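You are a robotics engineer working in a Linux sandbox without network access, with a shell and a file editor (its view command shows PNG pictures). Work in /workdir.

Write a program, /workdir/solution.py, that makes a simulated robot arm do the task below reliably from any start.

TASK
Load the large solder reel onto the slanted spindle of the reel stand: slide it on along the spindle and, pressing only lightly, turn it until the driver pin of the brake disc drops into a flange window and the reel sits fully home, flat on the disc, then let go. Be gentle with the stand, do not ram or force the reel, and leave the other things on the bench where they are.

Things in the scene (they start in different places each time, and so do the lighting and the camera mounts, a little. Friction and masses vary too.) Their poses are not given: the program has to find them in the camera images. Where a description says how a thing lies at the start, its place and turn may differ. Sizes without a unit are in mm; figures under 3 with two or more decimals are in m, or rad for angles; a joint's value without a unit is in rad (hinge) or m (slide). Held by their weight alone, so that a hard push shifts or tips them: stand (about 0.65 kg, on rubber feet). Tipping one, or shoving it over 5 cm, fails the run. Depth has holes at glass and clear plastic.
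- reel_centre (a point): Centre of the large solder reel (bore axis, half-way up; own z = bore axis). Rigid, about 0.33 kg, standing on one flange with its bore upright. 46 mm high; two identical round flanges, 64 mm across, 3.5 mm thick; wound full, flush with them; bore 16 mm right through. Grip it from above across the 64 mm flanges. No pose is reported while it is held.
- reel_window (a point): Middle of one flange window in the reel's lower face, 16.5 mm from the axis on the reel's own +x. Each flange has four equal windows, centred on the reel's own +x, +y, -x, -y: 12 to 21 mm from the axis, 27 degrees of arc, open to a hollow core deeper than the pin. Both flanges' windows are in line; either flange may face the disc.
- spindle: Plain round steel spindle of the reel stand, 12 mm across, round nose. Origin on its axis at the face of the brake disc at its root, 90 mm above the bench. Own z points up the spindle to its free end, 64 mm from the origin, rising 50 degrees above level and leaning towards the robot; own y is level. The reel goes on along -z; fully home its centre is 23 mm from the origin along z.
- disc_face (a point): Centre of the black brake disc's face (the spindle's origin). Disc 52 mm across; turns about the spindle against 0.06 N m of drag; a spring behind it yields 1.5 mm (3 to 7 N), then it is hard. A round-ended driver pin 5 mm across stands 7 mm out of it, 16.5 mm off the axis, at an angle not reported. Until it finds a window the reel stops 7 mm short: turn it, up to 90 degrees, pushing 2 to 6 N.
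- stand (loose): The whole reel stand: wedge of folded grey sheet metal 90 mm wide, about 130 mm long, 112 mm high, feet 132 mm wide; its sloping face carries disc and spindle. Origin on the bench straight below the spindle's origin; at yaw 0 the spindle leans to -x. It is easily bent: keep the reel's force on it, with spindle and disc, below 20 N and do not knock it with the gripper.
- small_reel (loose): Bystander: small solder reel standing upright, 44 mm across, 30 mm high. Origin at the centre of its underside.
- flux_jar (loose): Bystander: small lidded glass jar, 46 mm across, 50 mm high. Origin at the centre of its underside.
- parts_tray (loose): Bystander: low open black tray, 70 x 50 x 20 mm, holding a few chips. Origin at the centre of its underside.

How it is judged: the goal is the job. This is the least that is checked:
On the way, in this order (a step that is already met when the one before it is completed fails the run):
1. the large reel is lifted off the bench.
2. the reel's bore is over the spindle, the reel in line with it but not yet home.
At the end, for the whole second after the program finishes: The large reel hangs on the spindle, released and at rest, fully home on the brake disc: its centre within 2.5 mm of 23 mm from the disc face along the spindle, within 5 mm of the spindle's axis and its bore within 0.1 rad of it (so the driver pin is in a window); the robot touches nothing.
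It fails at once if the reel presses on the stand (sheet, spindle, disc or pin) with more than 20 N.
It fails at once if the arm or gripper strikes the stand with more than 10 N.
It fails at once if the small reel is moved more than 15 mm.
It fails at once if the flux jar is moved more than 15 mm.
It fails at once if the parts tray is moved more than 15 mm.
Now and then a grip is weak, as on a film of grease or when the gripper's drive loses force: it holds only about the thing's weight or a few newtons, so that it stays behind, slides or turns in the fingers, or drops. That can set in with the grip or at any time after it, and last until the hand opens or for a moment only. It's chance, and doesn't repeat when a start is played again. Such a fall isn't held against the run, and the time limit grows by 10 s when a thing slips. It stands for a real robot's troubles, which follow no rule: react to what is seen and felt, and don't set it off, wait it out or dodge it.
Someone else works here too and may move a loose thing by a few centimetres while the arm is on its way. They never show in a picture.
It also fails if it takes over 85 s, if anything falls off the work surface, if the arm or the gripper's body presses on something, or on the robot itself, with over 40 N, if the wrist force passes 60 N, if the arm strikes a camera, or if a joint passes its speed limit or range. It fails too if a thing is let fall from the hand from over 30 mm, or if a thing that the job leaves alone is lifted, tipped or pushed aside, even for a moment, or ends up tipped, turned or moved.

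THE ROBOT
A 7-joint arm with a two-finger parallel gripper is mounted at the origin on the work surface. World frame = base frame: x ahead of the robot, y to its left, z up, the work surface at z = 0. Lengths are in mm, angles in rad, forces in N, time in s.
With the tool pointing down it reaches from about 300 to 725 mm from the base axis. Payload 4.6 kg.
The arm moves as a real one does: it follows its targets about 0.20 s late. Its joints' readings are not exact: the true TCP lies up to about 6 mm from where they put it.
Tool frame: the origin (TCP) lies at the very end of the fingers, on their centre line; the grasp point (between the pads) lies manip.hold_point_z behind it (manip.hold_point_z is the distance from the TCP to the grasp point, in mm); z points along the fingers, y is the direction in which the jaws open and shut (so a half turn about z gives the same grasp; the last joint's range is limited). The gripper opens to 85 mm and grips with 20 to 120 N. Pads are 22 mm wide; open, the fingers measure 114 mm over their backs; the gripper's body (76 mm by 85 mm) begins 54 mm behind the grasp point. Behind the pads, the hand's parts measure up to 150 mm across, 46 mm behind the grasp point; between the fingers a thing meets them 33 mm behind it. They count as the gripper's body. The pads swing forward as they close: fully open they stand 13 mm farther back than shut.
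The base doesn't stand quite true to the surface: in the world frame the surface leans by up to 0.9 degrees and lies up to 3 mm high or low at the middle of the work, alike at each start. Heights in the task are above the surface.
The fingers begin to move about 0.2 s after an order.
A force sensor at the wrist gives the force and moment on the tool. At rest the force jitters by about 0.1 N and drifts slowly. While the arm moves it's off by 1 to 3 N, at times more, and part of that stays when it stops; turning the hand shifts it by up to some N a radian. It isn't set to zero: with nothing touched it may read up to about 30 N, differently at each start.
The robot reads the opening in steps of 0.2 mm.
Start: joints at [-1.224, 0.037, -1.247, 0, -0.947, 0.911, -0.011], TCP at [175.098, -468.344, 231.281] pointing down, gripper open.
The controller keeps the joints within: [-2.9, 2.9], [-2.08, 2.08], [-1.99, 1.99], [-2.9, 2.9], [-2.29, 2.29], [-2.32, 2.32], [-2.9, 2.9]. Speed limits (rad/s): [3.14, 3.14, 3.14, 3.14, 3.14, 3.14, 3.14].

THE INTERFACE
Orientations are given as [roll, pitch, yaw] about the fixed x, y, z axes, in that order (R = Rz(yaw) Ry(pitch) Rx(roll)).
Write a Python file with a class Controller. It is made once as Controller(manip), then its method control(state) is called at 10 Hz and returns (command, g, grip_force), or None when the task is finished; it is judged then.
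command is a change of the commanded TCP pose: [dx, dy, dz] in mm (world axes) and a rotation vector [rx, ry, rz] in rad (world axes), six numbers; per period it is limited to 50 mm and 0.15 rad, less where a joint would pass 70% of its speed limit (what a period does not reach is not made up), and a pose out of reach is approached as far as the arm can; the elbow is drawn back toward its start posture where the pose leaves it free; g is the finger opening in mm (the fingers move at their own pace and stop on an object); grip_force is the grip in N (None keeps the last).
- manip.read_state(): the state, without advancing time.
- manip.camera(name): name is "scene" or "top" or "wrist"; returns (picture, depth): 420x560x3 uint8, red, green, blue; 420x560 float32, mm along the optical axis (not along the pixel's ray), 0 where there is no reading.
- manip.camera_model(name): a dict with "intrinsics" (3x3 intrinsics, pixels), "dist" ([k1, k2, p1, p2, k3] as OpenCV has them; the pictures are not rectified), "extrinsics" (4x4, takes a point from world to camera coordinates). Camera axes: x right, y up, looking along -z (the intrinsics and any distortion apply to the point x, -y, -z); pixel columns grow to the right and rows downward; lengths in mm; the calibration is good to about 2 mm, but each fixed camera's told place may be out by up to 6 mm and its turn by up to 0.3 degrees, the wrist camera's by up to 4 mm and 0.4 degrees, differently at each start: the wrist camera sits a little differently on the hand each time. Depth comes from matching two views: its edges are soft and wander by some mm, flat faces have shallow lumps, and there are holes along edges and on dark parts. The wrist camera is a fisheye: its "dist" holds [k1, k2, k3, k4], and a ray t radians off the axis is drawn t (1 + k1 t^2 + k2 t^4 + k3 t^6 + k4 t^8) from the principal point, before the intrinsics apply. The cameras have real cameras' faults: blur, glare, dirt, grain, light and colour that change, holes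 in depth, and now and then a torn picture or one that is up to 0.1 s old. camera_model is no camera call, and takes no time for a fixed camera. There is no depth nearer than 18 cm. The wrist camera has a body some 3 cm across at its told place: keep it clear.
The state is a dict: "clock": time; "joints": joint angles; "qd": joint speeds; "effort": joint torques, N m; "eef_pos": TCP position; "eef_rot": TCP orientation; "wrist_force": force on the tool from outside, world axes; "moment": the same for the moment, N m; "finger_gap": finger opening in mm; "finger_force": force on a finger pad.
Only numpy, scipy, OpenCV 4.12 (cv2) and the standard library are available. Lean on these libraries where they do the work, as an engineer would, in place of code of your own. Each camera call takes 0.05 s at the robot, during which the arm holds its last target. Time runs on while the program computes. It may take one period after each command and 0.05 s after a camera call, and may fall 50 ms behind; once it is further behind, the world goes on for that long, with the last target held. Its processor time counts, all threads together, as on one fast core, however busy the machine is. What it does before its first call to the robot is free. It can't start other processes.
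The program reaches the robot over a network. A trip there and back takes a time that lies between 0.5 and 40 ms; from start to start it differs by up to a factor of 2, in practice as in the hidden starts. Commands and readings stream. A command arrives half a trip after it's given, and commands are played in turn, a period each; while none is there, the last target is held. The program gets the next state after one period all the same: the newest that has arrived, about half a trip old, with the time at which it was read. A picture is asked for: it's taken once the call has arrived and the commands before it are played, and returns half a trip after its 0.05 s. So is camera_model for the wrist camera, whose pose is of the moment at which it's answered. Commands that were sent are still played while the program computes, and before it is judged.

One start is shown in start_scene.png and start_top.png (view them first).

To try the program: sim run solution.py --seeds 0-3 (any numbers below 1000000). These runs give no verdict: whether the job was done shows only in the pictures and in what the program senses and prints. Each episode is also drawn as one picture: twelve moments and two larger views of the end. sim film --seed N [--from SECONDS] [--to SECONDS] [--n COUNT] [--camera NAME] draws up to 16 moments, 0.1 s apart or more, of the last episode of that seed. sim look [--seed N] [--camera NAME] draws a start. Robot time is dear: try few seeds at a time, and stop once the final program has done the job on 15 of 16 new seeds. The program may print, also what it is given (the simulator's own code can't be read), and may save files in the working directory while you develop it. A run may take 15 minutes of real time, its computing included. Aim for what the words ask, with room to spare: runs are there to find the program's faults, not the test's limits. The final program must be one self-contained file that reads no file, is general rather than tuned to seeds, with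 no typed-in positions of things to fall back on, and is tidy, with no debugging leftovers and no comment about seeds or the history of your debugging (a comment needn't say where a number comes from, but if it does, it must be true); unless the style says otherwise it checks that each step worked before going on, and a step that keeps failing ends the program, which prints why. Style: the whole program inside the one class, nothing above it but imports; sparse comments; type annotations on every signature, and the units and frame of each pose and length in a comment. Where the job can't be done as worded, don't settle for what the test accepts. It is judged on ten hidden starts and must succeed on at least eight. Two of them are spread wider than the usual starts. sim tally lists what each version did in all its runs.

View /workdir/start_scene.png

View /workdir/start_top.png

```bash
cd /workdir; ls -la; sim --help; sim run --help; sim look --help; sim film --help; nproc; python3 -c "import matplotlib; print(matplotlib.__version__)"
```

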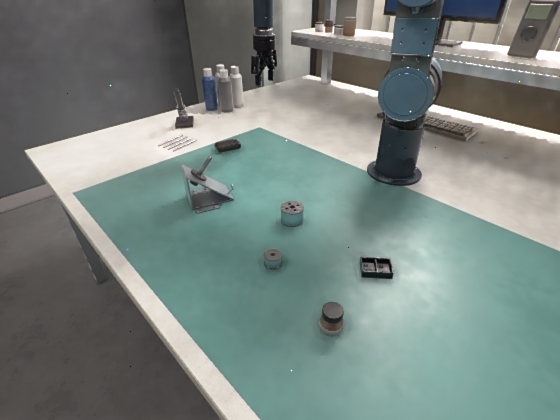

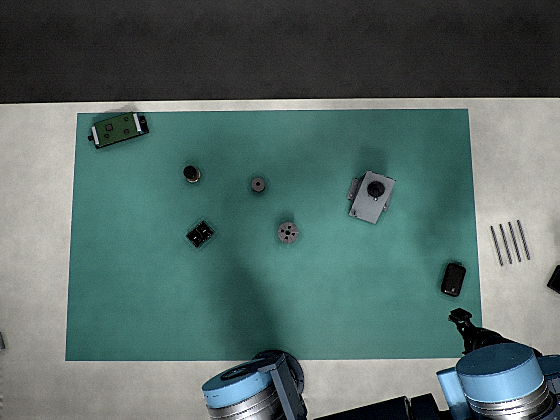

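```text
total 660
drwxr-xr-x  3 agent agent   4096 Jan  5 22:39 .
drwxr-xr-x 23 root  root    4096 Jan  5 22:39 ..
drwxr-xr-x  2 agent agent   4096 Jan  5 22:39 pics
-rw-r--r--  1 agent agent 240947 Jan  1  1970 start_scene.png
-rw-r--r--  1 agent agent 419337 Jan  1  1970 start_top.png
usage: sim [-h] {run,look,film,tally} ...

positional arguments:
  {run,look,film,tally}

options:
  -h, --help            show this help message and exit
usage: sim run [-h] [--seeds SEEDS] [--film] program

positional arguments:
  program

options:
  -h, --help     show this help message and exit
  --seeds SEEDS
  --film
usage: sim look [-h] [--seed SEED] [--camera CAMERA]

options:
  -h, --help       show this help message and exit
  --seed SEED
  --camera CAMERA
usage: sim film [-h] [--seed SEED] [--from START] [--to STOP] [--n N]
                [--camera CAMERA]

options:
  -h, --help       show this help message and exit
  --seed SEED
  --from START
  --to STOP
  --n N
  --camera CAMERA
4
Traceback (most recent call last):
  File "<string>", line 1, in <module>
    import matplotlib; print(matplotlib.__version__)
    ^^^^^^^^^^^^^^^^^
ModuleNotFoundError: No module named 'matplotlib'
```

```bash
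cd /workdir; mkdir -p d; cat > probe.py <<'E'
import numpy as np, pickle, time
class Controller:
    def __init__(s,m): s.m=m
    def control(s,st):
        np.set_printoptions(precision=3,suppress=True)
        print(st, s.m.hold_point_z, [a for a in dir(s.m) if a[0]!='_'])
        o={}
        for n in ('scene','top','wrist'):
            o[n]=(*s.m.camera(n),s.m.camera_model(n)); print(n,o[n][2])
        o['st']=st
        pickle.dump(o,open('d/p%d.pkl'%(time.time()*1000),'wb'))
        return None
E
sim run probe.py --seeds 0-1; ls d pics; for i in 1 2 3 4 5 6; do sim look --seed $i --camera top; done; python3 -c "import cv2,scipy;print(cv2.__version__,scipy.__version__)"
```

```text
seed 0: ran (1.56 s)
  peaks (forces smoothed over 0.04 s; joint_speed as a share of its limit): {'wrist_N': 0.03, 'joint_speed': 0.0}
  printed:
    {'clock': 0.0, 'joints': array([-1.224,  0.037, -1.247,  0.   , -0.947,  0.911, -0.011]), 'qd': array([-0.004, -0.003, -0.003, -0.   ,  0.002,  0.006,  0.001]), 'effort': array([  0.077, -56.168,  48.332,  -2.979,   5.256,   0.03 ,   0.064]), 'eef_pos': array([ 175.059, -468.17 ,  231.061]), 'eef_rot': array([-3.142,  0.001, -1.213]), 'wrist_force': array([  7.855,  15.398, -25.811]), 'moment': array([ 0.509, -0.017,  0.143]), 'finger_force': 0.0, 'finger_gap': 85.412} 18.700000000000003 ['Unreachable', 'camera', 'camera_model', 'hold_point_z', 'read_state']
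    scene {'intrinsics': array([[343.717,   0.   , 281.565],
           [  0.   , 343.192, 212.781],
           [  0.   ,   0.   ,   1.   ]]), 'dist': array([-0.054,  0.06 ,  0.   ,  0.001, -0.021]), 'extrinsics': array([[   -0.735,     0.678,    -0.003,   365.818],
           [   -0.411,    -0.441,     0.798,   140.182],
           [    0.54 ,     0.587,     0.603, -1186.027],
           [    0.   ,     0.   ,     0.   ,     1.   ]])}
    top {'intrinsics': array([[405.224,   0.   , 279.681],
           [  0.   , 405.049, 214.365],
           [  0.   ,   0.   ,   1.   ]]), 'dist': array([-0.007, -0.053, -0.001,  0.   ,  0.036]), 'extrinsics': array([[   -0.007,    -1.   ,     0.014,   -18.991],
           [    0.99 ,    -0.005,     0.14 ,  -512.403],
           [   -0.14 ,     0.015,     0.99 , -1234.64 ],
           [    0.   ,     0.   ,     0.   ,     1.   ]])}
    wrist {'intrinsics': array([[133.438,   0.   , 280.375],
           [  0.   , 133.175, 207.444],
           [  0.   ,   0.   ,   1.   ]]), 'dist': array([ 0.101, -0.018,  0.   ,  0.   ]), 'extrinsics': array([[  -0.936,   -0.351,    0.   ,  -15.366],
           [   0.332,   -0.887,   -0.321, -431.253],
           [   0.113,   -0.301,    0.947, -541.681],
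           [   0.   ,    0.   ,    0.   ,    1.   ]])}
seed 1: ran (1.61 s)
  peaks (forces smoothed over 0.04 s; joint_speed as a share of its limit): {'wrist_N': 0.03, 'joint_speed': 0.0}
  printed:
    {'clock': 0.0, 'joints': array([-1.224,  0.037, -1.247,  0.   , -0.947,  0.911, -0.011]), 'qd': array([-0.003, -0.001,  0.004,  0.003,  0.002,  0.003,  0.002]), 'effort': array([  0.087, -56.099,  48.365,  -2.896,   5.318,   0.057,   0.063]), 'eef_pos': array([ 175.053, -468.15 ,  231.044]), 'eef_rot': array([-3.142,  0.001, -1.213]), 'wrist_force': array([  2.376, -14.464,  -6.65 ]), 'moment': array([ 0.042, -0.013,  0.026]), 'finger_force': 0.0, 'finger_gap': 85.412} 18.700000000000003 ['Unreachable', 'camera', 'camera_model', 'hold_point_z', 'read_state']
    scene {'intrinsics': array([[343.717,   0.   , 281.565],
           [  0.   , 343.192, 212.781],
           [  0.   ,   0.   ,   1.   ]]), 'dist': array([-0.054,  0.06 ,  0.   ,  0.001, -0.021]), 'extrinsics': array([[   -0.711,     0.703,    -0.005,   349.23 ],
           [   -0.418,    -0.418,     0.807,   152.799],
           [    0.565,     0.576,     0.591, -1163.637],
           [    0.   ,     0.   ,     0.   ,     1.   ]])}
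    top {'intrinsics': array([[405.224,   0.   , 279.681],
           [  0.   , 405.049, 214.365],
           [  0.   ,   0.   ,   1.   ]]), 'dist': array([-0.007, -0.053, -0.001,  0.   ,  0.036]), 'extrinsics': array([[   -0.02 ,    -1.   ,     0.009,     2.837],
           [    0.989,    -0.019,     0.148,  -508.308],
           [   -0.148,     0.011,     0.989, -1253.758],
           [    0.   ,     0.   ,     0.   ,     1.   ]])}
    wrist {'intrinsics': array([[133.438,   0.   , 280.375],
           [  0.   , 133.175, 207.444],
           [  0.   ,   0.   ,   1.   ]]), 'dist': array([ 0.101, -0.018,  0.   ,  0.   ]), 'extrinsics': array([[  -0.936,   -0.351,    0.   ,  -15.368],
           [   0.332,   -0.887,   -0.321, -431.254],
           [   0.113,   -0.301,    0.947, -541.685],
           [   0.   ,    0.   ,    0.   ,    1.   ]])}
2 run
d:
p1799214117751.pkl
p1799214118081.pkl

pics:
picture: /workdir/pics/look_1.png
picture: /workdir/pics/look_2.png
picture: /workdir/pics/look_3.png
picture: /workdir/pics/look_4.png
picture: /workdir/pics/look_5.png
picture: /workdir/pics/look_6.png
4.12.0 1.16.1
```

```bash
cd /workdir; ls pics; cat > v.py <<'E'
import cv2,numpy as np,pickle,glob
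from scipy.spatial.transform import Rotation as R
ims=[cv2.imread(f'pics/look_{i}.png') for i in range(1,7)];print(ims[0].shape)
cv2.imwrite('a.png',np.vstack([np.hstack(ims[:3]),np.hstack(ims[3:])]))
o=pickle.load(open(sorted(glob.glob('d/p*'))[0],'rb'))
a=[];b=[]
for n in('scene','top','wrist'):
    a.append(o[n][0][...,::-1]);d=o[n][1];lo,hi=np.percentile(d[d>0],[3,70]);c=cv2.applyColorMap((np.clip((d-lo)/(hi-lo),0,1)*255).astype('u1'),cv2.COLORMAP_TURBO);c[d==0]=0;b.append(c)
cv2.imwrite('b.png',np.vstack([np.hstack(a),np.hstack(b)]))
T=np.eye(4);T[:3,:3]=R.from_euler('xyz',o['st']['eef_rot']).as_matrix();T[:3,3]=o['st']['eef_pos']
np.set_printoptions(precision=3,suppress=True)
print(T,np.linalg.inv(T)@np.linalg.inv(o['wrist'][2]['extrinsics']))
E
python3 v.py
```

View /workdir/a.png

View /workdir/b.png

```text
look_1.png
look_2.png
look_3.png
look_4.png
look_5.png
look_6.png
(420, 560, 3)
[[   0.35    -0.937   -0.     175.059]
 [  -0.937   -0.35     0.001 -468.17 ]
 [  -0.001   -0.      -1.     231.061]
 [   0.       0.       0.       1.   ]] [[   0.001    0.947    0.321   82.601]
 [   1.      -0.001   -0.      15.008]
 [  -0.       0.321   -0.947 -143.275]
 [   0.       0.       0.       1.   ]]
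```

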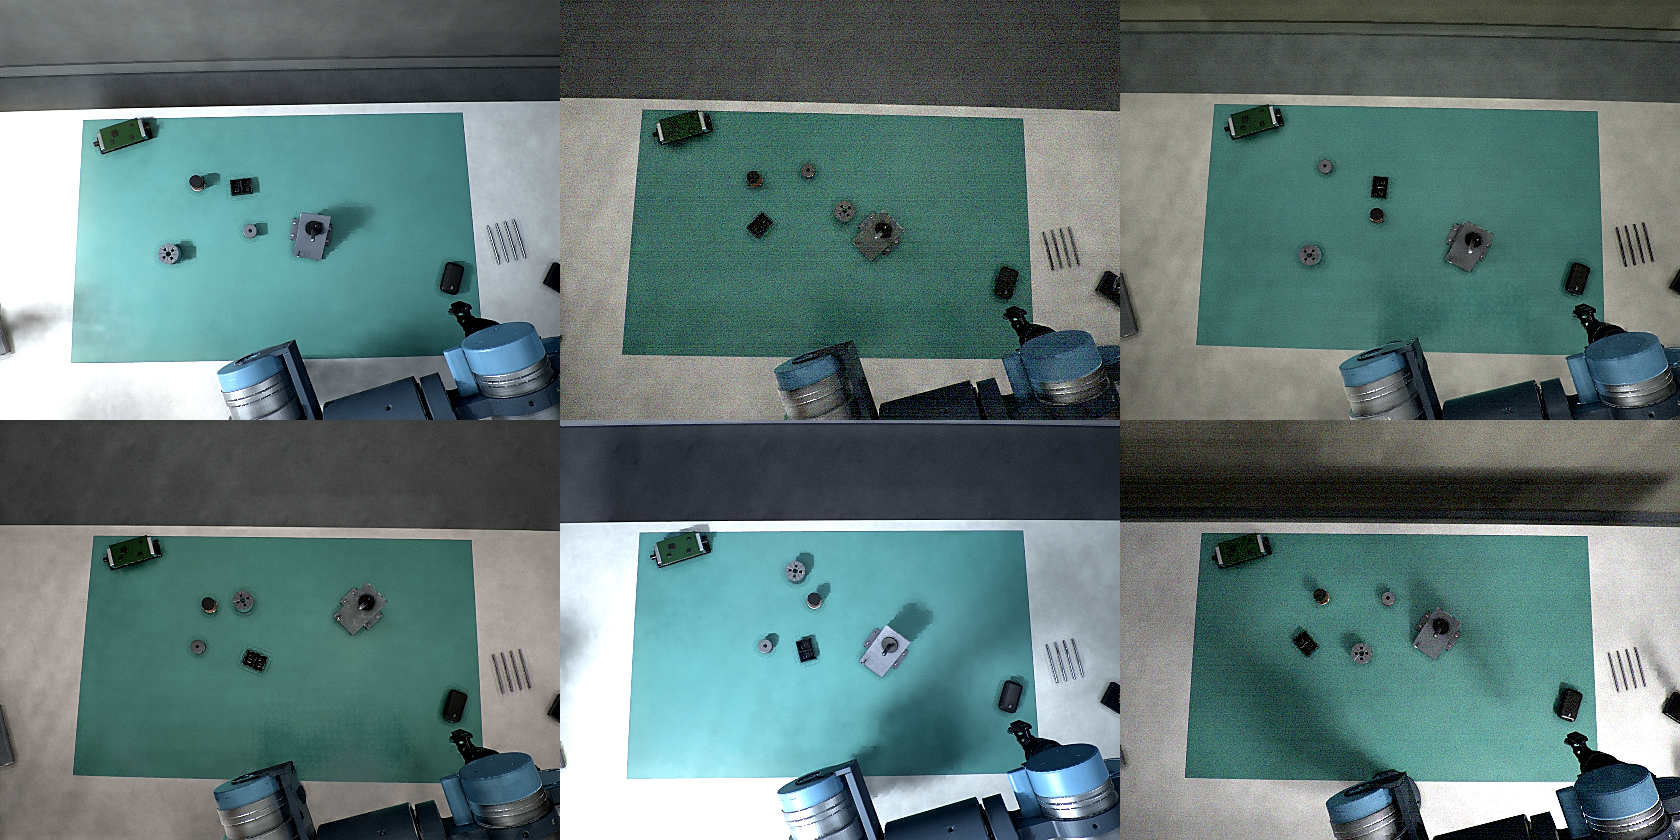

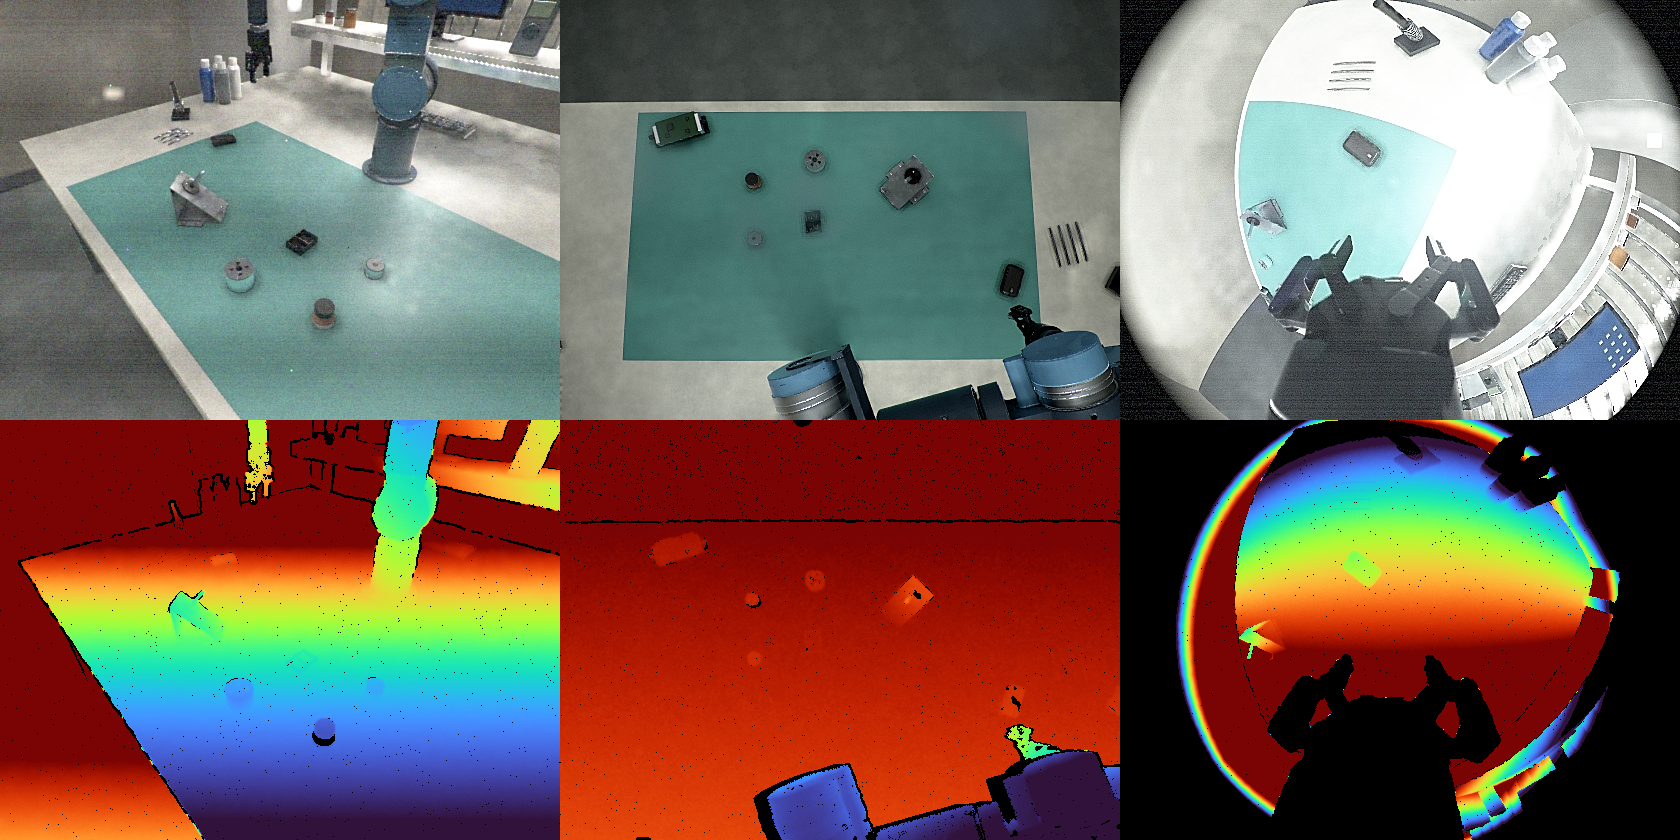

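```bash
cd /workdir; cat > u.py <<'E'
import cv2,numpy as np,pickle,glob
from scipy.spatial.transform import Rotation as R
np.set_printoptions(precision=3,suppress=True,linewidth=170)
def rays(m):
    uv=np.stack(np.meshgrid(np.arange(560.),np.arange(420.)),-1).reshape(-1,1,2)
    f=cv2.fisheye.undistortPoints if len(m['dist'])==4 else cv2.undistortPoints
    n=f(uv,m['intrinsics'],np.array(m['dist'])).reshape(420,560,2)
    return np.dstack([n[...,0],-n[...,1],-np.ones((420,560))])
def cloud(d,m):
    T=np.linalg.inv(m['extrinsics']);return (rays(m)*d[...,None])@T[:3,:3].T+T[:3,3]
def col(h,lo,hi,bad=None):
    c=cv2.applyColorMap((np.clip((h-lo)/(hi-lo),0,1)*255).astype('u1'),cv2.COLORMAP_TURBO)
    if bad is not None:c[bad]=0
    return c
def up(a,k): return cv2.resize(a,None,fx=k,fy=k,interpolation=cv2.INTER_NEAREST)
E
cat > v.py <<'E'
from u import *
rows=[]
for f in sorted(glob.glob('d/p*')):
    o=pickle.load(open(f,'rb'));r=[]
    for n in('top','scene'):
        im,d,m=o[n];P=cloud(d,m);k=(d>0)&(abs(P[...,2])<15)&(P[...,0]>250)&(P[...,0]<750)&(abs(P[...,1])<450)
        A=np.c_[P[k][:,:2],np.ones(k.sum())];c=np.linalg.lstsq(A,P[k][:,2],rcond=None)[0];print(n,c,np.std(A@c-P[k][:,2]))
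        h=P[...,2]-P[...,:2]@c[:2]-c[2]
        r.append(up(col(h,-10,120,d==0)[130:340,140:420],3))
    rows.append(np.hstack(r))
cv2.imwrite('a.png',np.vstack(rows))
E
python3 v.py
```

View /workdir/a.png

```text
top [ 0.003 -0.011  3.387] 3.6163486638316
scene [-0.001 -0.009  7.542] 1.427780756823796
top [ 0.002 -0.007  0.188] 3.9427971599920064
scene [ 0.004 -0.01  -5.144] 2.35903621454711
```

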